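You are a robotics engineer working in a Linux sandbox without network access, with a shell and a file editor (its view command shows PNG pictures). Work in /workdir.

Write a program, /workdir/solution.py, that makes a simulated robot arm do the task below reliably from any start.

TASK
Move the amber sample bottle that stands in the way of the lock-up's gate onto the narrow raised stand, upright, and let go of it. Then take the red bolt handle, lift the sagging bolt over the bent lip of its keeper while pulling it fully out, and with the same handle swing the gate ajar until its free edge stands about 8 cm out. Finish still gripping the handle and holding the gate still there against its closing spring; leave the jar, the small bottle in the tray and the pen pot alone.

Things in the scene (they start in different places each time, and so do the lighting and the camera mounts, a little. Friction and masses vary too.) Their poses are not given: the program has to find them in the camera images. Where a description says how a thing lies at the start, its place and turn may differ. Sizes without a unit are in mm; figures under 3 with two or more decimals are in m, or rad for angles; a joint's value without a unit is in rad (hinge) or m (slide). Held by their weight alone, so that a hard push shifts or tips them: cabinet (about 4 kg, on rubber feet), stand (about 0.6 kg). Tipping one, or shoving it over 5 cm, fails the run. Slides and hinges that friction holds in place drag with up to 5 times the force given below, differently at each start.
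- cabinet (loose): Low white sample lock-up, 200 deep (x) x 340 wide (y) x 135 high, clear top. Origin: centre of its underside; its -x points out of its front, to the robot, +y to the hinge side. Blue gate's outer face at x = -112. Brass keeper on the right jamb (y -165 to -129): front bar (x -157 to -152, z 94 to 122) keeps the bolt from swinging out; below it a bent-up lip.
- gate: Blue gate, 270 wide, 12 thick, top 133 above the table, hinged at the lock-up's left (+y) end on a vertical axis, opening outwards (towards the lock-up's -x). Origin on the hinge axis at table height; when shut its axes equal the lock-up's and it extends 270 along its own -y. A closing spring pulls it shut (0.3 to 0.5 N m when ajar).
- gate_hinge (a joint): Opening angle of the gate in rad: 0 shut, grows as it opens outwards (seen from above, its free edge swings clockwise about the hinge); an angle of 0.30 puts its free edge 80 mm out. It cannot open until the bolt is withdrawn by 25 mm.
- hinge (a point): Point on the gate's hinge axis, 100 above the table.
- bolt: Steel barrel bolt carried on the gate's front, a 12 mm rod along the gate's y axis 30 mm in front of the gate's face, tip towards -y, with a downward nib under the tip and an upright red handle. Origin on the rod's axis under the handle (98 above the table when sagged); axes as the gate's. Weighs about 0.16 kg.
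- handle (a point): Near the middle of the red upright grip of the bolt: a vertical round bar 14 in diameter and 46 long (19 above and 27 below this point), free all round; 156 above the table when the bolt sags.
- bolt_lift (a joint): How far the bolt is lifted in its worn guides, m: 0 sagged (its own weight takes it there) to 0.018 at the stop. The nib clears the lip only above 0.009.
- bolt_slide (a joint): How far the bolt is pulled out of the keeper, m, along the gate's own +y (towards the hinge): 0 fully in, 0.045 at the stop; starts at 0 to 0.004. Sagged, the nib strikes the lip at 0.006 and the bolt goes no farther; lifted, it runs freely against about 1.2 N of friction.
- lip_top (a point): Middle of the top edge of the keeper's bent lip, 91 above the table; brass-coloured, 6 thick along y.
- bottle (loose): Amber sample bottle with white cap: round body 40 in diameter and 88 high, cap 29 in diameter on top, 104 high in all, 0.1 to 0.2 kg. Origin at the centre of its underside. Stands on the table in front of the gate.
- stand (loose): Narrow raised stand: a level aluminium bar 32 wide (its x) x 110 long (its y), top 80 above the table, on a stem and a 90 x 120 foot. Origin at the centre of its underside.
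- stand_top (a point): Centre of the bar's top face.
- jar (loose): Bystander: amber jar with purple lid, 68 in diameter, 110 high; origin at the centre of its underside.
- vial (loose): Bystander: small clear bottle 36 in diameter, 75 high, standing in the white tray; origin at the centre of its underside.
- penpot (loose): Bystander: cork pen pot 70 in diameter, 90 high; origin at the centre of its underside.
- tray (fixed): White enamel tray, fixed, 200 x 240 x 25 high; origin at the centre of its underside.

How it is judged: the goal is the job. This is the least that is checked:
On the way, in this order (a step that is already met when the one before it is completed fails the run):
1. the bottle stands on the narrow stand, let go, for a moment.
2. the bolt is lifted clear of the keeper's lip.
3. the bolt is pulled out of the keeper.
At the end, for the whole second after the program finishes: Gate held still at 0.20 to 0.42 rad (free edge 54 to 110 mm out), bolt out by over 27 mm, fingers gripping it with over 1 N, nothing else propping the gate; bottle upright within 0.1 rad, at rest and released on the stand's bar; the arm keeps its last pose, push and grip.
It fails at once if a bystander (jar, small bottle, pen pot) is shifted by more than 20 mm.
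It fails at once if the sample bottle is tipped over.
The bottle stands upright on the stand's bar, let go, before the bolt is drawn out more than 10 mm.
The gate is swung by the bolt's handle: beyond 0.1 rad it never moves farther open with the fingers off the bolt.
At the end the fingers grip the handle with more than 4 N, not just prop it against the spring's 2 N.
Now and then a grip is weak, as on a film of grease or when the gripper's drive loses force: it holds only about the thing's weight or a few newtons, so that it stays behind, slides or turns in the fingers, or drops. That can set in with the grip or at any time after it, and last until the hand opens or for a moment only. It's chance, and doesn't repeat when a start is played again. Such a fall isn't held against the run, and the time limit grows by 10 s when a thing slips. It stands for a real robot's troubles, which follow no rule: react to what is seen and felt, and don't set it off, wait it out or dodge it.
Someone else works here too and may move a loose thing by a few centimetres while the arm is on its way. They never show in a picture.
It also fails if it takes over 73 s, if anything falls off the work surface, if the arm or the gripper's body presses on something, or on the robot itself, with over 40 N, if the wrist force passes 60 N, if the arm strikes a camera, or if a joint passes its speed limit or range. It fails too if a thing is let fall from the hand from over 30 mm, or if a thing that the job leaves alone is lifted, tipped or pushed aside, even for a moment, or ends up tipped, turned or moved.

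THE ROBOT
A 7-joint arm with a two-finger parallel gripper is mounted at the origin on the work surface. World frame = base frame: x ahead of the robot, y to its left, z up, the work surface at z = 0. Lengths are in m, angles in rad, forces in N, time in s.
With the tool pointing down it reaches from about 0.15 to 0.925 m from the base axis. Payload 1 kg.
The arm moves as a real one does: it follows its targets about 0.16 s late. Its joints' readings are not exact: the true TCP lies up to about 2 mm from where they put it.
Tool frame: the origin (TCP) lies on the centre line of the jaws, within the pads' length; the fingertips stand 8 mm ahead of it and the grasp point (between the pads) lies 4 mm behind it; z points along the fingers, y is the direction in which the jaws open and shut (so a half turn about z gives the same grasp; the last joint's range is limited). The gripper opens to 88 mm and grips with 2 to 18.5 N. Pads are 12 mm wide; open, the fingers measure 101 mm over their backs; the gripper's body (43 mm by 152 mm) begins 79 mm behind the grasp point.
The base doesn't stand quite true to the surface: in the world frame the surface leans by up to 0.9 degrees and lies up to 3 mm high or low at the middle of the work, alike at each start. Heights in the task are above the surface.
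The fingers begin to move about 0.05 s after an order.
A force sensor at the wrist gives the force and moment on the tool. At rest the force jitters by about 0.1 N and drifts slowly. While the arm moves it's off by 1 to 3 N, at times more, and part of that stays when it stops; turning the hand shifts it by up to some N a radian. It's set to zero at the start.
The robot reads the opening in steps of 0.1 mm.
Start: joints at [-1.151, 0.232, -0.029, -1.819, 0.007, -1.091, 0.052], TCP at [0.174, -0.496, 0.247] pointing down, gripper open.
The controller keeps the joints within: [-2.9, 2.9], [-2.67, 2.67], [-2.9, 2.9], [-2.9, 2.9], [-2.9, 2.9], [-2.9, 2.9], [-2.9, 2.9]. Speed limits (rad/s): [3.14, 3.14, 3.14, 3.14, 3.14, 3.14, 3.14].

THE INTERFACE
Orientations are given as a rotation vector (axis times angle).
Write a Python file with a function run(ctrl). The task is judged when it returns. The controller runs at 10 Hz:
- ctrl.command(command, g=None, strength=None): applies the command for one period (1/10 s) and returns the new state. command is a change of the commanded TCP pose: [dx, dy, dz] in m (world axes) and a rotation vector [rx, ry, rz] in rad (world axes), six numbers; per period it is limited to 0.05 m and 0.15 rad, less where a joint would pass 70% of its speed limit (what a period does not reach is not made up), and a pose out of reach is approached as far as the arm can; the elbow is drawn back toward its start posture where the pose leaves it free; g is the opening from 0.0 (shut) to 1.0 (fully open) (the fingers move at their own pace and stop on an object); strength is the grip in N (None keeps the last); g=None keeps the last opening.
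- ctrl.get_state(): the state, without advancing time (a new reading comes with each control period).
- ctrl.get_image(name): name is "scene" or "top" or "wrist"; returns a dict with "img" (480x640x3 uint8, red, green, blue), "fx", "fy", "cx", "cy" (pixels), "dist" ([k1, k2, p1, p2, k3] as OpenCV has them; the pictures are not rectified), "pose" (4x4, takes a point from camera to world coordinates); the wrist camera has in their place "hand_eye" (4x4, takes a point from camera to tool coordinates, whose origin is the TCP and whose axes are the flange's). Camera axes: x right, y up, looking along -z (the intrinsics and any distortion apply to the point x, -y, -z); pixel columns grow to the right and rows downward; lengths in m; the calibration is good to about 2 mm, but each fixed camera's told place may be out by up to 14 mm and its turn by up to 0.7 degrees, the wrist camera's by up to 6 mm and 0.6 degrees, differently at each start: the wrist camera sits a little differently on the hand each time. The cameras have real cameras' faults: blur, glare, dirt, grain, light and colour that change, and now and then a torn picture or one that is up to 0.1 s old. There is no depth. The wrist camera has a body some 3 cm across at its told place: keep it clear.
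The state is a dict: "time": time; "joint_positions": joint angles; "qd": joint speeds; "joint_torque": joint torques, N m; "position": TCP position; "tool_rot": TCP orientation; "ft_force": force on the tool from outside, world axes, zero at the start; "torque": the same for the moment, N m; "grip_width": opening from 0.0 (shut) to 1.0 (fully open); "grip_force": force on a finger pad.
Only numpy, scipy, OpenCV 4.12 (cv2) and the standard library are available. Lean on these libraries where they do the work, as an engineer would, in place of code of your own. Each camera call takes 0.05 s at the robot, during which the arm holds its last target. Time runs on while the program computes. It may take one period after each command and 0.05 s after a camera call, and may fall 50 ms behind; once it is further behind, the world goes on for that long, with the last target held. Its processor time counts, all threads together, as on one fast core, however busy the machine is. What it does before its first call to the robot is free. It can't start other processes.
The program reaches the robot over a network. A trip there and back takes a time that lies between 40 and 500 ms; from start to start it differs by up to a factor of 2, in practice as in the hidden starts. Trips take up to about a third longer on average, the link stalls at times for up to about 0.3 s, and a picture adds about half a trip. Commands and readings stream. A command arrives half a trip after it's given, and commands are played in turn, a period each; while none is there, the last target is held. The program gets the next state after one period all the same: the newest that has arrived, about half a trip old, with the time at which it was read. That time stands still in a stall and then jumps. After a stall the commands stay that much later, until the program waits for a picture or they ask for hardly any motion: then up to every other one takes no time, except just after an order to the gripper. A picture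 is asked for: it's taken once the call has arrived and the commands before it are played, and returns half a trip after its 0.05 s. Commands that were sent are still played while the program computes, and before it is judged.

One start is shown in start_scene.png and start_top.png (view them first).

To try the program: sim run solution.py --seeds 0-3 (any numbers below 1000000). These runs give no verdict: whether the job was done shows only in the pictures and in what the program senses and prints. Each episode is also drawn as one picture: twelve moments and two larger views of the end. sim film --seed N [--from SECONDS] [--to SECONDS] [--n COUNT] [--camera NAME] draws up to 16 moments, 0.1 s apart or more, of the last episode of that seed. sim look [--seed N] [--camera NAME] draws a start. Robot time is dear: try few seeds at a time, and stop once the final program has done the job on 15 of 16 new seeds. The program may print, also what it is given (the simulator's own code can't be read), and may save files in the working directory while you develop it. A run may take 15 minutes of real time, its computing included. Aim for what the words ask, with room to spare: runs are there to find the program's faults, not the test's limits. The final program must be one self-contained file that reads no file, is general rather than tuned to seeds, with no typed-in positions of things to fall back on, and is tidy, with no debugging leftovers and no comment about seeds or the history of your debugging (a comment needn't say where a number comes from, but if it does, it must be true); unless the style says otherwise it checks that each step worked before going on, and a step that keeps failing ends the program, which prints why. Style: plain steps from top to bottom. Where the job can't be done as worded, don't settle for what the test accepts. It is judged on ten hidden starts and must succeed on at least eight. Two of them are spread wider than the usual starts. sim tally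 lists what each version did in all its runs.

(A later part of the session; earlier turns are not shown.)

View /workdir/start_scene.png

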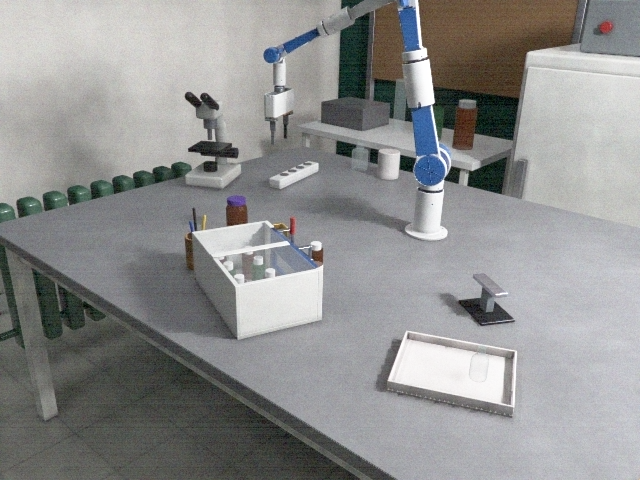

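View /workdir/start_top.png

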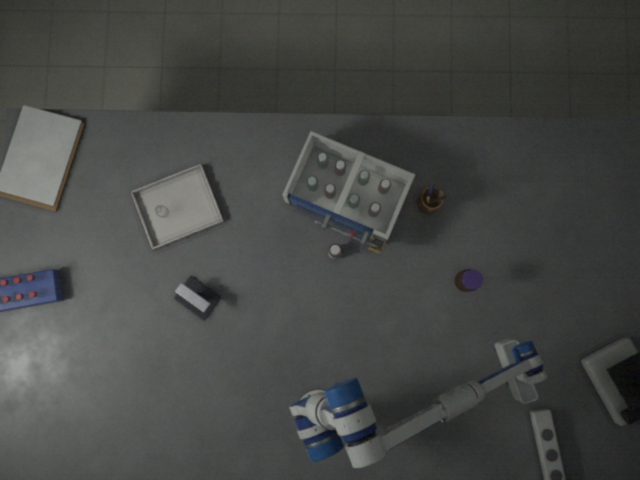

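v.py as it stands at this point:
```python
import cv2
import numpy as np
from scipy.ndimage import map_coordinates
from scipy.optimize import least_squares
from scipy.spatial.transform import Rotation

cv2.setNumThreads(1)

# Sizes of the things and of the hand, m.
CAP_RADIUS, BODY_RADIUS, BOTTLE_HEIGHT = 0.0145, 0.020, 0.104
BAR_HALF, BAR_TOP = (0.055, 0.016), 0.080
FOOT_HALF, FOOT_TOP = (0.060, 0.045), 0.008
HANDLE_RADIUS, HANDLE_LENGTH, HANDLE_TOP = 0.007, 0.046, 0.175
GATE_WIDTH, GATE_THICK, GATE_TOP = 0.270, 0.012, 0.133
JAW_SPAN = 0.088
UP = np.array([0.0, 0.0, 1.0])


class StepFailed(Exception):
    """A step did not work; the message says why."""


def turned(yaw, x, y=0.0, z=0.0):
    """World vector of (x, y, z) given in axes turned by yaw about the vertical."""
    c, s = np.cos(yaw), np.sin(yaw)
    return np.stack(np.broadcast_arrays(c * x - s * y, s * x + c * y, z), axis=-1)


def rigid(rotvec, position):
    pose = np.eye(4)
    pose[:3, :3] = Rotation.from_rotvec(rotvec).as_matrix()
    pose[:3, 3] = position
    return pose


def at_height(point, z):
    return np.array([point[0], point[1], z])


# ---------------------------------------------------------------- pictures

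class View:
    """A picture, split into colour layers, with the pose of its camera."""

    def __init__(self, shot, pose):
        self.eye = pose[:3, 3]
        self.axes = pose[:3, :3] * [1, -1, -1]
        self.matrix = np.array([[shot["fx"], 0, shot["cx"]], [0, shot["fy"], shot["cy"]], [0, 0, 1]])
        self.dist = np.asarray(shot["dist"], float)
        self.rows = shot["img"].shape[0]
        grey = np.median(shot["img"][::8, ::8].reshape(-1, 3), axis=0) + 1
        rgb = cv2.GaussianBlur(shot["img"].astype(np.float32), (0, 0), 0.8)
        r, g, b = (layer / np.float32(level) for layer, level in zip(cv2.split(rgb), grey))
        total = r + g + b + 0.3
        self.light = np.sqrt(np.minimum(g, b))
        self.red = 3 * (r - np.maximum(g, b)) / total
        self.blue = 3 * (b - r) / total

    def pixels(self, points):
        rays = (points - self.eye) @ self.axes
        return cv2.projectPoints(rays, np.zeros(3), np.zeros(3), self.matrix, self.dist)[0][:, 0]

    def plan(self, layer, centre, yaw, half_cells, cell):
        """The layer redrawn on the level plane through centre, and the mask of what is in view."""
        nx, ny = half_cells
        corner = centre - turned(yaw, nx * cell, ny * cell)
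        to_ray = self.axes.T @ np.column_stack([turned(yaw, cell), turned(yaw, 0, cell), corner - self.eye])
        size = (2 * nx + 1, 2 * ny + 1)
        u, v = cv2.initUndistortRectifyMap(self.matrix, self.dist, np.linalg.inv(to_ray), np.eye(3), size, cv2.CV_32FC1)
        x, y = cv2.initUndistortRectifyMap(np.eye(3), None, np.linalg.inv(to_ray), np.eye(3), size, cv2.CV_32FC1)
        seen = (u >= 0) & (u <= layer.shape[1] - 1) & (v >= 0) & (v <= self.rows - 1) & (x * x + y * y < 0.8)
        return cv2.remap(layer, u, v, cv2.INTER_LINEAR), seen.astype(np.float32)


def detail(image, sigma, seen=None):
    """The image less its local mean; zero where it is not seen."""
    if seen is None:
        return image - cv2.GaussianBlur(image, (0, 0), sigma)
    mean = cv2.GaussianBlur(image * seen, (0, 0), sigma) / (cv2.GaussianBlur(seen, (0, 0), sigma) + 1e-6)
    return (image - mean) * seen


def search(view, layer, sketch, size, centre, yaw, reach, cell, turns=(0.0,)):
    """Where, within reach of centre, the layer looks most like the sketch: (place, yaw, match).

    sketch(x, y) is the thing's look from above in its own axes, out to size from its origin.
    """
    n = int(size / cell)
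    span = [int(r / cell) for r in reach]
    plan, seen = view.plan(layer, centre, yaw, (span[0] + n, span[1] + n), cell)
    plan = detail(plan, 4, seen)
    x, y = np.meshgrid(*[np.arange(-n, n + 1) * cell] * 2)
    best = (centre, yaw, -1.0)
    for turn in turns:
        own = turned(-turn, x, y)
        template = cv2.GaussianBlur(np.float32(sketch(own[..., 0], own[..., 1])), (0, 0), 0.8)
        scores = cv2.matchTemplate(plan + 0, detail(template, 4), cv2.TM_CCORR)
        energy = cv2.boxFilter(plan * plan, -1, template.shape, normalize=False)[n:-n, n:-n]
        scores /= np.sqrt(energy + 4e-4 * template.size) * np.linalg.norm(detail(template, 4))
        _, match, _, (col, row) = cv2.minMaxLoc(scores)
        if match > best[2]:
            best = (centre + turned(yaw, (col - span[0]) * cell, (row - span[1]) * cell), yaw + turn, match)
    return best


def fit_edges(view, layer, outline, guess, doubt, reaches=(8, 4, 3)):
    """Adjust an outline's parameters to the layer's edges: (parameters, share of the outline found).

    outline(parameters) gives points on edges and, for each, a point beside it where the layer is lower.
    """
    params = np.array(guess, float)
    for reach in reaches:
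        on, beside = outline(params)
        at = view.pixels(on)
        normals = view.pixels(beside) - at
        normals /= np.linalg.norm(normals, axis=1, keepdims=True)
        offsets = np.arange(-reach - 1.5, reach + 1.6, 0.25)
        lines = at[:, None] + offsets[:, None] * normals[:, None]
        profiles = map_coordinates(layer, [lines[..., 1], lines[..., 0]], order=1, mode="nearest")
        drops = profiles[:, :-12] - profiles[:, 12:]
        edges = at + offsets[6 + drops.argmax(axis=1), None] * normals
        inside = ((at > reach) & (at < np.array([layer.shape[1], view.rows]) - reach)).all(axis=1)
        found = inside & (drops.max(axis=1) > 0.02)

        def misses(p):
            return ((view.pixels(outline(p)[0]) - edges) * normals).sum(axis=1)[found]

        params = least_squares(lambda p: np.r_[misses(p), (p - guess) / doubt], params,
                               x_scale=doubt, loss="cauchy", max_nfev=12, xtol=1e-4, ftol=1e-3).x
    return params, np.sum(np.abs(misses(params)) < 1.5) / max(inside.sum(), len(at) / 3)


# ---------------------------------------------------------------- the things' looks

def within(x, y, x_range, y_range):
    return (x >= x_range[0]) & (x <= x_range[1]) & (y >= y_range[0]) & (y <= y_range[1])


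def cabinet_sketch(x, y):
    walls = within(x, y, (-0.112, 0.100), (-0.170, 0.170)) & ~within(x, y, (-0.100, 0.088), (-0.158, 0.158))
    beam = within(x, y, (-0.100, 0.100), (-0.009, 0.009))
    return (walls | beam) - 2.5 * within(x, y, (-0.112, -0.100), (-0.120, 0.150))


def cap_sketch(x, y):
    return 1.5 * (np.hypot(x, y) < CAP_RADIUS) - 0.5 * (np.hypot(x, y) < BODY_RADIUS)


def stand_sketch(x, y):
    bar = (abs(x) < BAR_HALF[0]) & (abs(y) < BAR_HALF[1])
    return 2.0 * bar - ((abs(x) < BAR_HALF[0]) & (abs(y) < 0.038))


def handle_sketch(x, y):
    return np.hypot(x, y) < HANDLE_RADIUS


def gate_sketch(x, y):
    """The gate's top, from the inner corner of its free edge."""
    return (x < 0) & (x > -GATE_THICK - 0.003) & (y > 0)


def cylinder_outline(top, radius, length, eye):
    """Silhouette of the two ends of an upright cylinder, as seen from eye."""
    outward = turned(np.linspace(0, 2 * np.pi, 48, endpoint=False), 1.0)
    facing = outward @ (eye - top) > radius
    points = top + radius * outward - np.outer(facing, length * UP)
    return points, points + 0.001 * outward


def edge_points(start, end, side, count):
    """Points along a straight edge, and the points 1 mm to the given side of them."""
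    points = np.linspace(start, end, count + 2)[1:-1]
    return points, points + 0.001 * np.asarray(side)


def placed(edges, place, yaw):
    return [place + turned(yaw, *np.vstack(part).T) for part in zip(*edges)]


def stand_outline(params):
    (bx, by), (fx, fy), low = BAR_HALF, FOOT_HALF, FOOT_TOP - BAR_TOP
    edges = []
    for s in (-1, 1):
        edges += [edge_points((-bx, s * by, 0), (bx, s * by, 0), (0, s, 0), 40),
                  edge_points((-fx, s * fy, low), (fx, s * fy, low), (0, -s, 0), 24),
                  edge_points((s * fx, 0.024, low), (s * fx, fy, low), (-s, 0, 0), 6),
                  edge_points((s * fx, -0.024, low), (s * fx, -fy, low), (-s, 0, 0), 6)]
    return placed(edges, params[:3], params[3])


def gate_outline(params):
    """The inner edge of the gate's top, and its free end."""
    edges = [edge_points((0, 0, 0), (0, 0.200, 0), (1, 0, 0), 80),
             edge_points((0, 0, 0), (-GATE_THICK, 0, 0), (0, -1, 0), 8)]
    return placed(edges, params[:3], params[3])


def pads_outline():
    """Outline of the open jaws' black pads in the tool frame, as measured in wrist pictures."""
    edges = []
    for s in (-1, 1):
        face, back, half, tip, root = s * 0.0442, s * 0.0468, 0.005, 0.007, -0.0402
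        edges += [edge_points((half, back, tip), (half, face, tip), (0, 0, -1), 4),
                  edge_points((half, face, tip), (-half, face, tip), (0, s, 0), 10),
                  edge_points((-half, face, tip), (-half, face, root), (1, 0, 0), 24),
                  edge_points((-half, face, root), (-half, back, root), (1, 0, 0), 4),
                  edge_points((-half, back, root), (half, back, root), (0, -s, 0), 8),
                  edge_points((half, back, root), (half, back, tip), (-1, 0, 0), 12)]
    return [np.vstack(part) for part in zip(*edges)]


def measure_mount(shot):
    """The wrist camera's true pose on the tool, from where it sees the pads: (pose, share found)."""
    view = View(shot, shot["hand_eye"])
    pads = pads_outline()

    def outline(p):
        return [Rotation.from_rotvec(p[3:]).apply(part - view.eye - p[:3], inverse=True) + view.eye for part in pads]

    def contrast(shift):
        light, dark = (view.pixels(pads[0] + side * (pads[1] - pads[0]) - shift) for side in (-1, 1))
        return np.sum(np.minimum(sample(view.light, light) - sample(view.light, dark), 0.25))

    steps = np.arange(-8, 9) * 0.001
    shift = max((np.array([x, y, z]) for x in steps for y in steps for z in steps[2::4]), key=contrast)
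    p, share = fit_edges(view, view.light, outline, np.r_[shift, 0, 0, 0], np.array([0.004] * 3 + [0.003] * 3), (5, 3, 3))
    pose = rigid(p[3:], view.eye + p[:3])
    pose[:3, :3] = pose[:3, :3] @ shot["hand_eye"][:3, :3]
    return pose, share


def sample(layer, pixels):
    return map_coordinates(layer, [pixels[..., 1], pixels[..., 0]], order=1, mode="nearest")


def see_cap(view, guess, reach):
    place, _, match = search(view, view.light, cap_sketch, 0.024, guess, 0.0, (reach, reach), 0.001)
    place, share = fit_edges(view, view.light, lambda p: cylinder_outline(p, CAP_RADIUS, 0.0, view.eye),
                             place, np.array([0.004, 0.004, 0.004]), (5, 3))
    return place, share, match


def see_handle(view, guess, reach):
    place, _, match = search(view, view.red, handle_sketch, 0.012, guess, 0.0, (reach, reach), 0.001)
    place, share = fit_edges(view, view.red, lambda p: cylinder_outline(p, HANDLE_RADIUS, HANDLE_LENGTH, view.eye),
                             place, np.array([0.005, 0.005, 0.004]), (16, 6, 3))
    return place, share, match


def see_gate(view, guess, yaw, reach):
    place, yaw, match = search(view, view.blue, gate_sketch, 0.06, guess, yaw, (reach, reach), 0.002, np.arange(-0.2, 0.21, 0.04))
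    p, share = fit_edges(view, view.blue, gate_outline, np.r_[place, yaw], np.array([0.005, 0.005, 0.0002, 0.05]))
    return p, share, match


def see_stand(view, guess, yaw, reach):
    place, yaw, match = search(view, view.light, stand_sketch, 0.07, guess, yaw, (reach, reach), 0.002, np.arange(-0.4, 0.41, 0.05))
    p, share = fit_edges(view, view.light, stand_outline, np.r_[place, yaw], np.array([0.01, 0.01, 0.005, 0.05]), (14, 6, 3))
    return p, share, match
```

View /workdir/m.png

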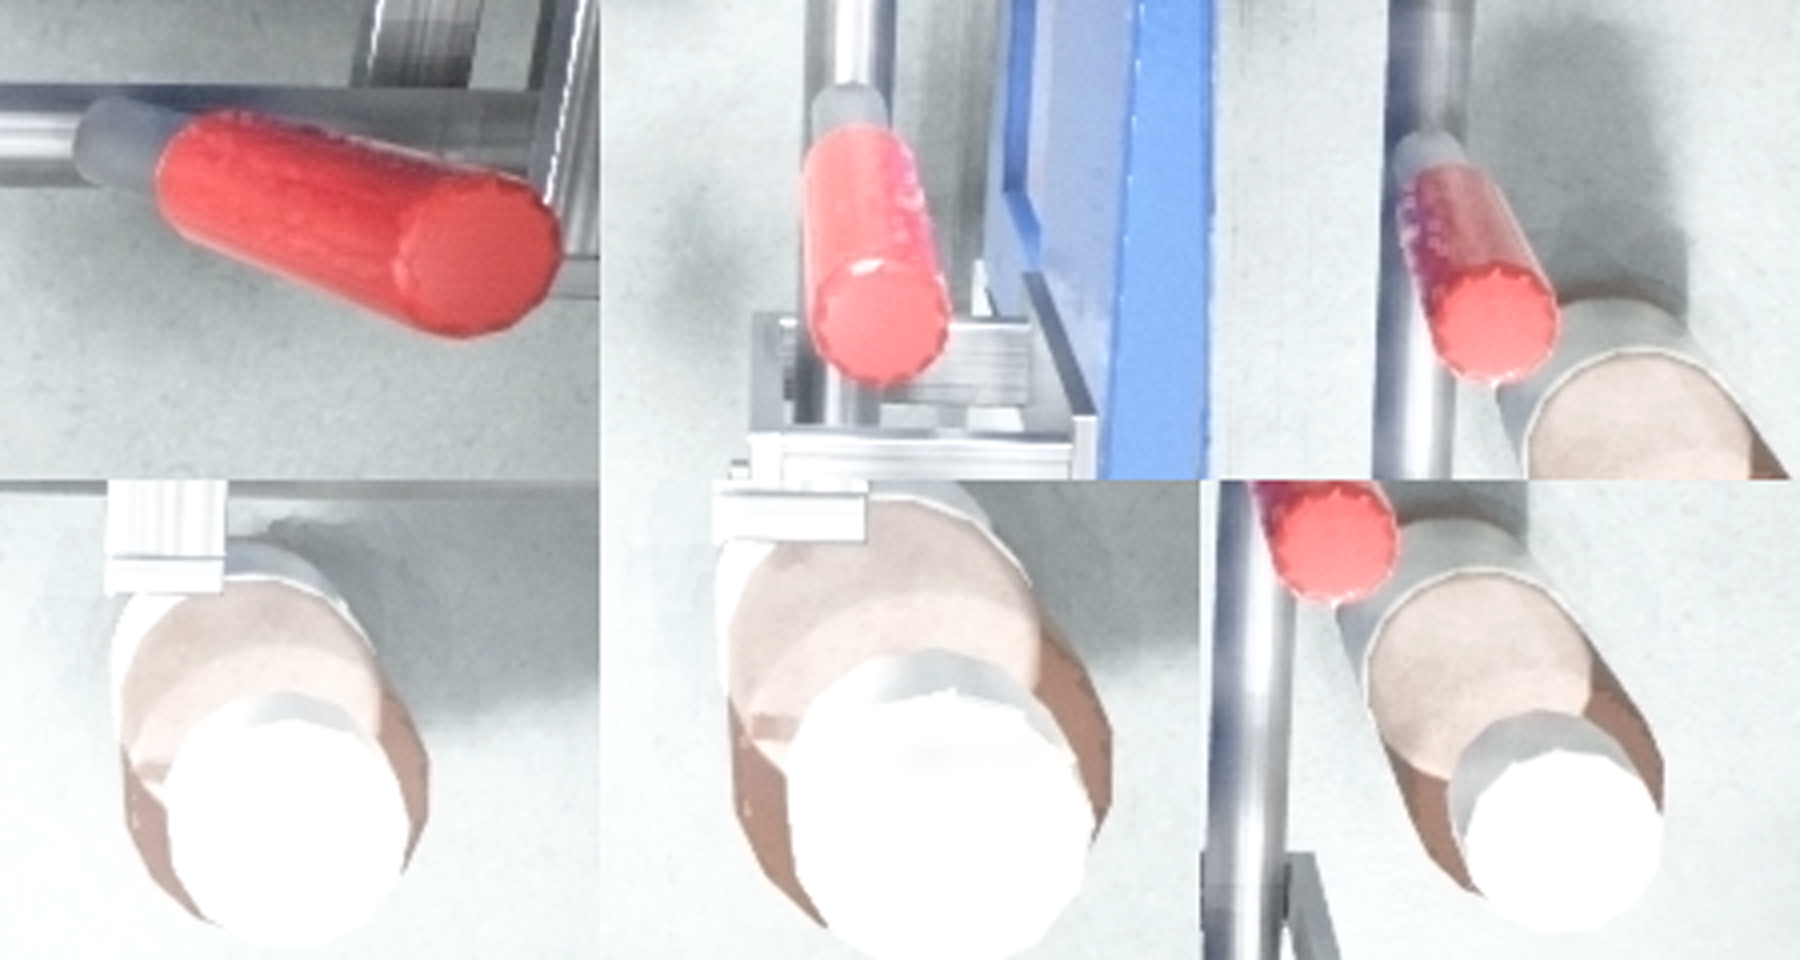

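```bash
cd /workdir; cat > solution.py <<'E'
"""Put the sample bottle on the stand, draw the bolt and hold the gate ajar.

The top camera gives the rough layout. The wrist camera, whose mounting is first measured
against the finger pads, then finds each thing just before it is touched and shows whether it
has slipped in the fingers. The tool points straight down throughout.
"""
from dataclasses import dataclass

import cv2
import numpy as np
from scipy.ndimage import map_coordinates
from scipy.optimize import least_squares
from scipy.spatial.transform import Rotation

cv2.setNumThreads(1)

# Sizes of the things and of the hand, m.
CAP_RADIUS, CAP_HEIGHT, BODY_RADIUS, BOTTLE_HEIGHT = 0.0145, 0.016, 0.020, 0.104
BAR_HALF, BAR_TOP = (0.055, 0.016), 0.080
FOOT_HALF, FOOT_TOP = (0.060, 0.045), 0.008
HANDLE_RADIUS, HANDLE_LENGTH, HANDLE_TOP = 0.007, 0.046, 0.175
GATE_WIDTH, GATE_THICK, GATE_TOP = 0.270, 0.012, 0.133
CABINET_TOP = 0.135
HANDLE_FROM_EDGE = 0.054     # along the gate from its free edge, with the bolt fully in
BOLT_TRAVEL = 0.045
JAW_SPAN = 0.088

# How the job is done.
BOTTLE_GRIP_DEPTH = 0.034    # TCP below the top of the cap
HANDLE_GRIP_DEPTH = 0.026    # TCP below the top of the handle
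BOLT_LIFT = 0.014            # between clearing the lip (0.009) and the stop (0.018)
GATE_ANGLE = 0.30
TRAVEL_HEIGHT = 0.235
GRIP_FORCE = 18.0
ATTEMPTS = 4

UP = np.array([0.0, 0.0, 1.0])


class StepFailed(Exception):
    """A step did not work; the message says why."""


def require(condition, why):
    if not condition:
        raise StepFailed(why)


def turned(yaw, x, y=0.0, z=0.0):
    """World vector of (x, y, z) given in axes turned by yaw about the vertical."""
    c, s = np.cos(yaw), np.sin(yaw)
    return np.stack(np.broadcast_arrays(c * x - s * y, s * x + c * y, z), axis=-1)


def rigid(rotvec, position):
    pose = np.eye(4)
    pose[:3, :3] = Rotation.from_rotvec(rotvec).as_matrix()
    pose[:3, 3] = position
    return pose


def at_height(point, z):
    return np.array([point[0], point[1], z])


def apart(a, b):
    """Level distance between two points."""
    return np.hypot(*(a - b)[:2])


# ---------------------------------------------------------------- pictures

class View:
    """A picture, split into colour layers, with the pose of its camera."""

    def __init__(self, shot, pose):
        self.eye = pose[:3, 3]
        self.axes = pose[:3, :3] * [1, -1, -1]
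        self.matrix = np.array([[shot["fx"], 0, shot["cx"]], [0, shot["fy"], shot["cy"]], [0, 0, 1]])
        self.dist = np.asarray(shot["dist"], float)
        grey = np.median(shot["img"][::8, ::8].reshape(-1, 3), axis=0) + 1
        rgb = cv2.GaussianBlur(shot["img"].astype(np.float32), (0, 0), 0.8)
        r, g, b = (layer / np.float32(level) for layer, level in zip(cv2.split(rgb), grey))
        total = r + g + b + 0.3
        self.light = np.sqrt(np.minimum(g, b))
        self.red = 3 * (r - np.maximum(g, b)) / total
        self.blue = 3 * np.maximum(b - r, 0) / total

    def pixels(self, points):
        rays = (points - self.eye) @ self.axes
        return cv2.projectPoints(rays, np.zeros(3), np.zeros(3), self.matrix, self.dist)[0][:, 0]

    def plan(self, layer, centre, yaw, half_cells, cell):
        """The layer redrawn on the level plane through centre, and the mask of what is in view."""
        nx, ny = half_cells
        corner = centre - turned(yaw, nx * cell, ny * cell)
        to_ray = self.axes.T @ np.column_stack([turned(yaw, cell), turned(yaw, 0, cell), corner - self.eye])
        warp = (np.linalg.inv(to_ray), np.eye(3), (2 * nx + 1, 2 * ny + 1), cv2.CV_32FC1)
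        u, v = cv2.initUndistortRectifyMap(self.matrix, self.dist, *warp)
        x, y = cv2.initUndistortRectifyMap(np.eye(3), None, *warp)
        seen = cv2.remap(np.ones_like(layer), u, v, cv2.INTER_LINEAR) * (x * x + y * y < 0.8) > 0.99
        return cv2.remap(layer, u, v, cv2.INTER_LINEAR), seen.astype(np.float32)


def sample(layer, pixels):
    return map_coordinates(layer, [pixels[..., 1], pixels[..., 0]], order=1, mode="nearest")


def detail(image, seen):
    """The image less its local mean; zero where it is not seen."""
    mean = cv2.GaussianBlur(image * seen, (0, 0), 4) / (cv2.GaussianBlur(seen, (0, 0), 4) + 1e-6)
    return (image - mean) * seen


def draw(model, turn, eye, half_cells, cell):
    """The model's solids as they fall on its own level plane when seen from eye."""
    canvas = np.zeros((2 * half_cells + 1,) * 2, np.uint8) + 128
    for corners, shade in model:
        points = turned(turn, *corners.T)
        flat = eye[:2] + (points - eye)[:, :2] * eye[2] / (eye[2] - points[:, 2:])
        hull = cv2.convexHull(np.int32((flat / cell + half_cells) * 16))
        cv2.fillConvexPoly(canvas, hull, 128 + 60 * shade, shift=4)
    return cv2.GaussianBlur(np.float32(canvas), (0, 0), 0.8)


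def search(view, layer, model, size, centre, yaw, reach, cell, turns=(0.0,)):
    """Where, within reach of centre, the layer looks most like the model: (place, yaw, match)."""
    n = int(size / cell)
    span = [int(r / cell) for r in np.broadcast_to(reach, 2)]
    plan = detail(*view.plan(layer, centre, yaw, (span[0] + n, span[1] + n), cell))
    energy = cv2.boxFilter(plan * plan + 4e-4, -1, (2 * n + 1,) * 2, normalize=False)[n:-n, n:-n]
    best = (centre, yaw, -1.0)
    for turn in turns:
        template = draw(model, turn, turned(-yaw, *(view.eye - centre)), n, cell)
        template = detail(template, np.ones_like(template))
        scores = cv2.matchTemplate(plan, template / np.linalg.norm(template), cv2.TM_CCORR) / np.sqrt(energy)
        _, match, _, (col, row) = cv2.minMaxLoc(scores)
        if match > best[2]:
            best = (centre + turned(yaw, (col - span[0]) * cell, (row - span[1]) * cell), yaw + turn, match)
    return best


def fit_edges(view, layer, outline, guess, doubt, reaches):
    """Adjust an outline's parameters to the layer's edges: (parameters, share of the outline found).

    outline(parameters) gives points on edges and, for each, a point beside it where the layer
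    is lower. doubt is how far each parameter may be from guess; reaches are in pixels.
    """
    params, doubt = np.array(guess, float), np.array(doubt)
    for reach in reaches:
        on, beside = outline(params)
        at = view.pixels(on)
        normals = view.pixels(beside) - at
        normals /= np.linalg.norm(normals, axis=1, keepdims=True)
        offsets = np.arange(-reach - 1.5, reach + 1.6, 0.25)
        profiles = sample(layer, at[:, None] + offsets[:, None] * normals[:, None])
        drops = profiles[:, :-12] - profiles[:, 12:]
        edges = at + offsets[6 + drops.argmax(axis=1), None] * normals
        inside = ((at > reach) & (at < np.array(layer.shape[::-1]) - reach)).all(axis=1)
        found = inside & (drops.max(axis=1) > 0.02)

        def misses(p):
            return ((view.pixels(outline(p)[0]) - edges) * normals).sum(axis=1)[found]

        params = least_squares(lambda p: np.r_[misses(p), (p - guess) / doubt], params,
                               x_scale=doubt, loss="soft_l1", f_scale=0.5, max_nfev=12, ftol=1e-3).x
    return params, np.sum(np.abs(misses(params)) < 1.5) / max(inside.sum(), len(at) / 3)


# ---------------------------------------------------------------- what the things look like

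def block(xs, ys, zs):
    return np.array([(x, y, z) for x in xs for y in ys for z in zs], float)


def drum(radius, zs):
    return np.vstack([turned(np.linspace(0, 2 * np.pi, 24), radius, 0.0, z) for z in zs])


# Models are lists of (convex solid, shade), far to near, with the origin on the thing's top.
CABINET = [(block((-0.112, 0.100), (-0.170, 0.170), [0]), 1),
           (block((-0.100, 0.088), (-0.158, 0.158), [0]), 0),
           (block((-0.100, 0.100), (-0.009, 0.009), [0]), 1),
           (block((-0.112, -0.100), (-0.120, 0.150), [0]), -1.5)]
BOTTLE = [(drum(BODY_RADIUS, (-0.045, -CAP_HEIGHT)), -1),
          (drum(CAP_RADIUS, (-CAP_HEIGHT, 0)), 1)]
STAND = [(block((-FOOT_HALF[0], FOOT_HALF[0]), (-FOOT_HALF[1], FOOT_HALF[1]), [FOOT_TOP - BAR_TOP]), -1),
         (block((-BAR_HALF[0], BAR_HALF[0]), (-BAR_HALF[1], BAR_HALF[1]), [0]), 0.7)]
HANDLE = [(drum(HANDLE_RADIUS, (-HANDLE_LENGTH, 0)), 1)]
GATE = [(block((-GATE_THICK, 0), (0, GATE_WIDTH), (-0.020, 0)), 1)]


def cylinder_outline(top, radius, length, eye):
    """Silhouette of the two ends of an upright cylinder, as seen from eye."""
    outward = turned(np.linspace(0, 2 * np.pi, 48, endpoint=False), 1.0)
    facing = outward @ (eye - top) > radius
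    points = top + radius * outward - np.outer(facing, length * UP)
    return points, points + 0.001 * outward


def edge(start, end, side, count):
    """Points along a straight edge, and the points 1 mm to the given side of them."""
    points = np.linspace(start, end, count + 2)[1:-1]
    return np.array([points, points + 0.001 * np.asarray(side)])


def stand_edges():
    (bx, by), (fx, fy), low = BAR_HALF, FOOT_HALF, FOOT_TOP - BAR_TOP
    edges = []
    for s in (-1, 1):
        edges += [edge((-bx, s * by, 0), (bx, s * by, 0), (0, s, 0), 40),
                  edge((-fx, s * fy, low), (fx, s * fy, low), (0, -s, 0), 24),
                  edge((s * fx, 0.024, low), (s * fx, fy, low), (-s, 0, 0), 6),
                  edge((s * fx, -0.024, low), (s * fx, -fy, low), (-s, 0, 0), 6)]
    return np.hstack(edges)


def gate_edges():
    """The inner edge of the gate's top, and its free end."""
    return np.hstack([edge((0, 0, 0), (0, 0.220, 0), (1, 0, 0), 80),
                      edge((0, 0, 0), (-GATE_THICK, 0, 0), (0, -1, 0), 8)])


def pad_edges():
    """Outline of the open jaws' black pads in the tool frame, as measured in wrist pictures."""
    edges = []
    for s, face, tip in ((-1, -0.0440, 0.0064), (1, 0.0445, 0.0074)):
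        back, half, root = s * 0.0468, 0.005, -0.0402
        edges += [edge((half, back, tip), (half, face, tip), (0, 0, -1), 4),
                  edge((half, face, tip), (-half, face, tip), (0, s, 0), 10),
                  edge((-half, face, tip), (-half, face, root), (1, 0, 0), 24),
                  edge((-half, face, root), (-half, back, root), (1, 0, 0), 4),
                  edge((-half, back, root), (half, back, root), (0, -s, 0), 8),
                  edge((half, back, root), (half, back, tip), (-1, 0, 0), 12)]
    return np.hstack(edges)


def placed(edges):
    """The outline function of edges that lie at (x, y, z, yaw)."""
    return lambda p: p[:3] + turned(p[3], *np.moveaxis(edges, -1, 0))


def see_mount(shot):
    """The wrist camera's true pose on the tool, from where it sees the pads: (pose, share found)."""
    view = View(shot, shot["hand_eye"])
    pads = pad_edges()

    def contrast(shift):
        light, dark = (sample(view.light, view.pixels(p - shift)) for p in (2 * pads[0] - pads[1], pads[1]))
        return np.minimum(light - dark, 0.25).sum()

    def outline(p):
        return (pads - view.eye - p[:3]) @ Rotation.from_rotvec(p[3:]).as_matrix() + view.eye

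    steps = np.arange(-8, 9) * 0.001
    shift = max(block(steps, steps, steps[2::4]), key=contrast)
    p, share = fit_edges(view, view.light, outline, np.r_[shift, 0, 0, 0], [0.004] * 3 + [0.002] * 3, (5, 3, 3))
    pose = rigid(p[3:], view.eye + p[:3])
    pose[:3, :3] = pose[:3, :3] @ shot["hand_eye"][:3, :3]
    return pose, share


def see_cap(view, guess, reach, doubt=(0.004, 0.004, 0.002)):
    """Centre of the top of the bottle's cap, and the share of its rim found."""
    layer = view.light - view.red
    place, _, match = search(view, layer, BOTTLE, 0.028, guess, 0.0, reach, 0.001)
    p, share = fit_edges(view, layer, lambda p: cylinder_outline(p, CAP_RADIUS, CAP_HEIGHT, view.eye), place, doubt, (6, 3))
    DEBUG("cap", view, p, share, match, cylinder_outline(p, CAP_RADIUS, CAP_HEIGHT, view.eye)[0])
    return p, share


def see_handle(view, guess, reach):
    """Centre of the handle's top, taken to be at the height of guess, and the share of it found."""
    place, _, match = search(view, view.red, HANDLE, 0.026, guess, 0.0, reach, 0.001)
    return fit_handle(view, place, (0.004, 0.004, 0.00002))


def fit_handle(view, guess, doubt):
    def outline(p):
        return cylinder_outline(p, HANDLE_RADIUS - 0.0003, HANDLE_LENGTH - 0.001, view.eye)

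    p, share = fit_edges(view, view.red, outline, guess, doubt, (20, 8, 4))
    DEBUG("handle", view, p, share, 0, outline(p)[0])
    return p, share


def see_gate(view, guess, yaw, reach):
    """Inner top corner of the gate's free edge, the gate's yaw, and the share of its edge found."""
    place, yaw, match = search(view, view.blue, GATE, 0.060, guess, yaw, reach, 0.002, np.arange(-0.2, 0.21, 0.04))
    p, share = fit_edges(view, view.blue, placed(gate_edges()), np.r_[place, yaw], (0.005, 0.005, 0.00002, 0.05), (10, 5, 3))
    DEBUG("gate", view, p, share, match, placed(gate_edges())(p)[0])
    return p[:3], p[3], share


def see_stand(view, layer, guess, yaw, reach):
    """Centre of the bar's top, the yaw of its length, and the share of its edges found."""
    place, yaw, match = search(view, layer, STAND, 0.070, guess, yaw, reach, 0.002, np.arange(-0.5, 0.51, 0.05))
    p, share = fit_edges(view, layer, placed(stand_edges()), np.r_[place, yaw], (0.01, 0.01, 0.005, 0.05), (14, 6, 3))
    DEBUG("stand", view, p, share, match, placed(stand_edges())(p)[0])
    return p[:3], p[3], share


def DEBUG(*a):
    pass


# ---------------------------------------------------------------- the arm

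class Arm:
    """Moves the down-pointing tool; keeps its commanded place and yaw."""

    def __init__(self, ctrl):
        self.ctrl = ctrl
        self.state = ctrl.get_state()
        self.place = np.array(self.state["position"])
        tool_x = self.pose()[:3, 0]
        self.yaw = np.arctan2(tool_x[1], tool_x[0])
        self.mount = None

    def pose(self):
        return rigid(self.state["tool_rot"], self.state["position"])

    def force(self):
        return np.array(self.state["ft_force"])

    def width(self):
        return self.state["grip_width"] * JAW_SPAN

    def holds(self, diameter):
        return abs(self.width() - diameter) < 0.003 and self.state["grip_force"] > GRIP_FORCE / 2

    def step(self, place, yaw):
        self.state = self.ctrl.command(np.r_[place - self.place, 0, 0, yaw - self.yaw])
        self.place, self.yaw = np.array(place), yaw

    def wait(self, periods):
        for _ in range(periods):
            self.step(self.place, self.yaw)

    def jaws(self, width, periods=1):
        self.state = self.ctrl.command(np.zeros(6), g=width / JAW_SPAN, strength=GRIP_FORCE)
        self.wait(periods - 1)

    def move(self, *places, yaw=None, speed=0.25, limit=12.0, holding=None):
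        """Go smoothly through places at the given mean speed; stop at a force above limit or a lost grip."""
        path = np.vstack([self.place, *places])
        lengths = np.r_[0, np.cumsum(np.linalg.norm(np.diff(path, axis=0), axis=1) + 1e-9)]
        start, turn = self.yaw, 0.0 if yaw is None else yaw - self.yaw
        seconds = max(lengths[-1] / speed, np.sqrt(6 * lengths[-1]), abs(turn) / 0.8, 0.2)
        at_rest = self.force()
        for t in np.linspace(0, np.pi, int(np.ceil(seconds * 10)) + 1)[1:]:
            done = (1 - np.cos(t)) / 2
            self.step(np.array([np.interp(done * lengths[-1], lengths, axis) for axis in path.T]), start + done * turn)
            if np.linalg.norm(self.force() - at_rest) > limit:
                self.step(self.state["position"], self.yaw)
                raise StepFailed("the hand met something in its way")
            require(holding is None or self.holds(holding), "the grip gave way")

    def feel(self, direction, distance, threshold, pace=0.0008):
        """Creep along direction until the force against it rises by threshold; tell if it did."""
        before = self.force()
        steps = int(distance / pace)
        for k in range(steps + 4):
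            self.step(self.place + direction * pace * (k < steps), self.yaw)
            if (before - self.force()) @ direction > threshold:
                self.step(self.place + direction * ((self.state["position"] - self.place) @ direction), self.yaw)
                return True
        return False

    def look(self, settle=4):
        """A wrist picture, taken once the arm has come to rest."""
        self.wait(settle)
        shot = self.ctrl.get_image("wrist")
        self.state = self.ctrl.get_state()
        return View(shot, self.pose() @ self.mount)

    def camera_over(self, point, yaw):
        """The TCP place that puts the wrist camera straight above point."""
        return point - turned(yaw, self.mount[0, 3], -self.mount[1, 3])


# ---------------------------------------------------------------- the steps

@dataclass
class Layout:
    """Where things were last seen."""
    cabinet: np.ndarray
    cabinet_yaw: float
    cap: np.ndarray
    bar: np.ndarray
    bar_yaw: float
    handle: np.ndarray


def calibrate(arm):
    arm.mount, share = see_mount(arm.ctrl.get_image("wrist"))
    DEBUG("mount", None, arm.mount[:3, 3], share, 0, None)
    require(share > 0.5, "the wrist camera does not show the finger pads")


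def survey(arm):
    shot = arm.ctrl.get_image("top")
    view = View(shot, shot["pose"])
    layer = view.light - 0.6 * view.blue
    ahead = turned(0, 0.6)
    cabinet, yaw, _ = search(view, layer, CABINET, 0.22, at_height(ahead, CABINET_TOP), 0.0, (0.35, 0.55), 0.005, np.radians(np.arange(-80, 81, 4)))
    cabinet, yaw, match = search(view, layer, CABINET, 0.20, cabinet, yaw, 0.015, 0.003, np.radians(np.arange(-3, 4)))
    DEBUG("top cabinet", None, np.r_[cabinet, yaw], 0, match, None)
    require(match > 0.35, "the top camera does not show the lock-up")
    front = at_height(cabinet + turned(yaw, -0.235), BOTTLE_HEIGHT)
    cap, _, match = search(view, view.light, BOTTLE, 0.03, front, yaw, (0.065, 0.17), 0.002)
    DEBUG("top cap", None, cap, 0, match, None)
    require(match > 0.35, "the top camera does not show the bottle")
    bar, bar_yaw, _ = search(view, view.light, STAND, 0.09, at_height(0.7 * ahead, BAR_TOP), 0.0, (0.35, 0.7), 0.004, np.radians(np.arange(0, 180, 7.5)))
    bar, bar_yaw, match = search(view, view.light, STAND, 0.09, bar, bar_yaw, 0.025, 0.002, np.radians(np.arange(-8, 9, 2)))
    DEBUG("top bar", None, np.r_[bar, bar_yaw], 0, match, None)
    require(match > 0.45, "the top camera does not show the stand")
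    handle = at_height(cabinet + turned(yaw, -0.142, -0.120 + HANDLE_FROM_EDGE), HANDLE_TOP)
    return Layout(cabinet, yaw, cap, bar, bar_yaw, handle)


def find_bottle(arm, layout):
    yaw = layout.cabinet_yaw
    arm.move(at_height(arm.camera_over(layout.cap, yaw), TRAVEL_HEIGHT), yaw=yaw, speed=0.3)
    cap, share = see_cap(arm.look(), layout.cap, 0.08)
    require(share > 0.5, "the bottle is not in sight")
    arm.move(arm.camera_over(cap, yaw) + 0.04 * UP)
    cap, share = see_cap(arm.look(), cap, 0.05)
    require(share > 0.5, "the bottle is not in sight")
    shift = at_height(cap - layout.cap, 0)
    layout.cap, layout.bar, layout.handle, layout.cabinet = cap, layout.bar + shift, layout.handle + shift, layout.cabinet + shift


def pick_bottle(arm, layout):
    arm.move(layout.cap + 0.02 * UP)
    see_cap(arm.look(), layout.cap, 0.05)
    arm.move(layout.cap - BOTTLE_GRIP_DEPTH * UP, speed=0.1)
    arm.wait(2)
    arm.jaws(0, 6)
    see_cap(arm.look(0), layout.cap, 0.01)
    require(arm.holds(2 * BODY_RADIUS), "the fingers did not close on the bottle")
    arm.move(arm.place + 0.012 * UP)
    see_cap(arm.look(3), arm.place + BOTTLE_GRIP_DEPTH * UP, 0.02)


def place_bottle(arm, layout):
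    hang = BOTTLE_HEIGHT - BOTTLE_GRIP_DEPTH
    height = BAR_TOP + hang + 0.02
    out = arm.place + turned(layout.cabinet_yaw, -0.05)
    arm.move(at_height(out, arm.place[2] + 0.02), at_height(out + turned(layout.cabinet_yaw, 0, 0.12), height), at_height(layout.bar + turned(layout.bar_yaw, -0.025), height), yaw=layout.bar_yaw, holding=2 * BODY_RADIUS)
    for _ in range(2):
        view = arm.look()
        see_cap(view, arm.place + BOTTLE_GRIP_DEPTH * UP, 0.02)
        layout.bar, layout.bar_yaw, share = see_stand(view, view.light[:175], layout.bar, layout.bar_yaw, 0.06)
        require(share > 0.5, "the stand is not in sight")
        arm.move(layout.bar + (hang + 0.012) * UP, yaw=layout.bar_yaw)
    arm.wait(3)
    touched = arm.feel(-UP, 0.02, 2.5)
    DEBUG("touch", None, arm.state["position"] - layout.bar - hang * UP, touched, 0, None)
    arm.wait(3)
    arm.jaws(0.07, 5)
    top = layout.bar + BOTTLE_HEIGHT * UP
    arm.move(top + 0.04 * UP, arm.camera_over(top, arm.yaw) + 0.045 * UP, speed=0.15)
    see_cap(arm.look(), top, 0.03)


def open_gate(arm, layout):
    yaw = layout.cabinet_yaw + np.pi / 2
    arm.jaws(0.036)
    arm.move(at_height(arm.camera_over(layout.handle, yaw), 0.215), yaw=yaw)
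    top, share = see_handle(arm.look(), layout.handle, 0.07)
    arm.move(arm.camera_over(top, yaw) + 0.028 * UP)
    view = arm.look()
    top, share = see_handle(view, top, 0.02)
    arm.move(top + 0.022 * UP)
    view = arm.look()
    top, share = fit_handle(view, top, (0.00002, 0.00002, 0.005))
    see_handle(view, top, 0.02)
    corner, gate_yaw, share = see_gate(view, top + turned(layout.cabinet_yaw, 0.042, -HANDLE_FROM_EDGE, GATE_TOP - HANDLE_TOP), layout.cabinet_yaw, 0.05)
    DEBUG("handle on gate", None, turned(-gate_yaw, *(top - corner)), 0, 0, None)
    along = turned(gate_yaw, 0, 1.0)
    arm.move(top - HANDLE_GRIP_DEPTH * UP, yaw=gate_yaw + np.pi / 2, speed=0.08)
    arm.wait(2)
    arm.jaws(0, 5)
    see_handle(arm.look(0), top, 0.01)
    arm.move(arm.place + BOLT_LIFT * UP, speed=0.025)
    see_handle(arm.look(3), arm.place + HANDLE_GRIP_DEPTH * UP, 0.01)
    arm.move(arm.place + 0.036 * along, speed=0.025)
    arm.wait(3)
    touched = arm.feel(along, 0.012, 5)
    DEBUG("stop", None, turned(-gate_yaw, *(arm.state["position"] - top)), touched, 0, None)
    arm.move(arm.place - 0.002 * along)
    view = arm.look(3)
    see_handle(view, arm.place + HANDLE_GRIP_DEPTH * UP, 0.01)
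    see_gate(view, corner, gate_yaw, 0.02)
    hinge = corner + turned(gate_yaw, -GATE_THICK / 2, GATE_WIDTH)
    arc = [hinge + turned(-a, *(arm.place - hinge)) for a in np.linspace(0, GATE_ANGLE, 12)]
    arm.move(*arc, yaw=arm.yaw - GATE_ANGLE, speed=0.03)
    view = arm.look()
    see_handle(view, arm.place + HANDLE_GRIP_DEPTH * UP, 0.01)
    see_gate(view, hinge + turned(-GATE_ANGLE, *(corner - hinge)), gate_yaw - GATE_ANGLE, 0.02)


def run(ctrl):
    arm = Arm(ctrl)
    try:
        calibrate(arm)
        layout = survey(arm)
        find_bottle(arm, layout)
        pick_bottle(arm, layout)
        place_bottle(arm, layout)
        open_gate(arm, layout)
    except StepFailed as why:
        print("Stopped:", why)
E
cat > tail.py <<'E'


# ---- development recorder
import pickle, zlib, traceback
_run = run
_rec = dict(log=[], shots=[], notes=[])
def DEBUG(name, view, p, share, match, pts):
    t = _rec['log'][-1][1]['time'] if _rec['log'] else 0
    print(f"{t:5.1f} {name:14s}", np.round(np.asarray(p) * 1e3, 1), round(float(share), 2), round(float(match), 2))
    _rec['notes'].append((len(_rec['shots']) - 1, name, p, None if pts is None else view.pixels(pts)))
class _C:
    def __init__(s, c): s.c = c
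    def get_state(s): return s.c.get_state()
    def command(s, d, **k):
        st = s.c.command(d, **k); _rec['log'].append((np.array(d), st, k)); return st
    def get_image(s, n):
        im = s.c.get_image(n); _rec['shots'].append((n, im, s.c.get_state())); return im
def run(ctrl):
    np.set_printoptions(suppress=True, linewidth=200)
    try: _run(_C(ctrl))
    except Exception: traceback.print_exc(); print(traceback.format_exc())
    finally:
        top = [s for s in _rec['shots'] if s[0] == 'top'][0]
        f = 'd/r_%08x.pkl' % zlib.crc32(top[1]['pose'].tobytes()); print(f)
        pickle.dump(_rec, open(f, 'wb'))
E
cat > show.py <<'E'
import pickle,sys,cv2,numpy as np
r=pickle.load(open(sys.argv[1],'rb'));ims=[]
for i,(n,sh,st) in enumerate(r['shots']):
    im=sh['img'][...,::-1].copy()
    for k,name,p,u in r['notes']:
        if k==i and u is not None:
            for q in u:
                if abs(q).max()<2000: cv2.circle(im,tuple(np.round(q).astype(int)),1,(0,220,0),-1)
    cv2.putText(im,f"{i} t={st['time']:.1f}",(5,470),0,.7,(0,255,255),2);ims.append(im)
if len(sys.argv)>2: ims=[ims[int(k)] for k in sys.argv[2].split(',')]
else: ims=ims[2:]
c=4 if len(ims)>6 else 3
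while len(ims)%c: ims.append(ims[0]*0)
m=np.vstack([np.hstack(ims[k:k+c]) for k in range(0,len(ims),c)])
cv2.imwrite('m.png',cv2.resize(m,None,fx=3/c,fy=3/c,interpolation=cv2.INTER_AREA))
E
cat > flog.py <<'E'
import pickle,sys,numpy as np
np.set_printoptions(precision=1,suppress=True,linewidth=200,floatmode='fixed',sign=' ')
r=pickle.load(open(sys.argv[1],'rb'));a,b=map(float,sys.argv[2:4])
for d,s,k in r['log']:
    if a<=s['time']<=b: print(f"{s['time']:.2f}",d[:3]*1e3,s['position']*1e3,s['ft_force'],f"w{s['grip_width']*88:.1f} f{s['grip_force']:.1f}",k or '')
E
cat solution.py tail.py > dev.py; sim run dev.py --seeds 1
```

```text
seed 1: ran (31.9 s, 0.39 s of it while the program computed)
  peaks (forces smoothed over 0.04 s; joint_speed as a share of its limit): {'wrist_N': 10.04, 'joint_speed': 0.35}
  printed:
      0.0 mount          [  67.8  -11.9 -137.8] 0.85 0.0
      0.0 top cabinet    [594.2  62.9 135.  261.8] 0.0 0.66
      0.0 top cap        [417.1 -21.8 104. ] 0.0 0.73
      0.0 top bar        [ 330.   362.    80.  1605.7] 0.0 0.7
      2.8 cap            [428.2 -47.3  93.6] 1.0 0.82
      4.1 cap            [427.6 -47.3  95.5] 1.0 0.95
      5.4 cap            [426.2 -48.2  95.3] 1.0 0.89
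      7.0 cap            [426.4 -48.2  96.5] 0.94 0.87
      7.7 cap            [426.8 -48.2 108.6] 0.98 0.87
     10.2 cap            [342.1 309.6 204.9] 0.79 0.63
     10.2 stand          [ 341.5  337.4   71.6 1609.8] 0.8 0.5
     11.3 cap            [342.3 335.7 188.6] 0.69 0.6
     11.3 stand          [ 341.6  337.2   71.  1610.3] 0.8 0.46
     14.0 touch          [ 0.9  0.5 -0.2] 1.0 0.0
     16.2 cap            [340.4 338.8 176.6] 0.92 0.86
     18.7 handle         [488.  -64.1 175. ] 0.96 0.0
     19.5 handle         [487.6 -64.1 175. ] 0.92 0.0
     20.8 handle         [487.5 -64.1 172.5] 0.83 0.0
     20.8 handle         [487.1 -64.3 172.5] 0.81 0.0
     20.8 gate           [532.5 -73.5 130.5 254.8] 0.86 0.47
     20.8 handle on gate [-41.1  20.4  42. ] 0.0 0.0
     22.3 handle         [487.2 -63.3 172.5] 0.5 0.0
     23.4 handle         [486.8 -63.3 186.5] 0.48 0.0
     27.1 stop           [ -0.3  44.2 -11.2] 1.0 0.0
     27.6 handle         [476.  -20.4 186.5] 0.5 0.0
     27.6 gate           [527.1 -51.8 130.5 257.5] 0.91 0.51
     30.4 handle         [414.5 -18.9 186.5] 0.42 0.0
     30.4 gate           [452.1 -60.9 130.5 -94.4] 0.71 0.48
    d/r_0cf876f8.pkl
seed 1 drawn, picture: /workdir/pics/film_15_1.png
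1 run
```

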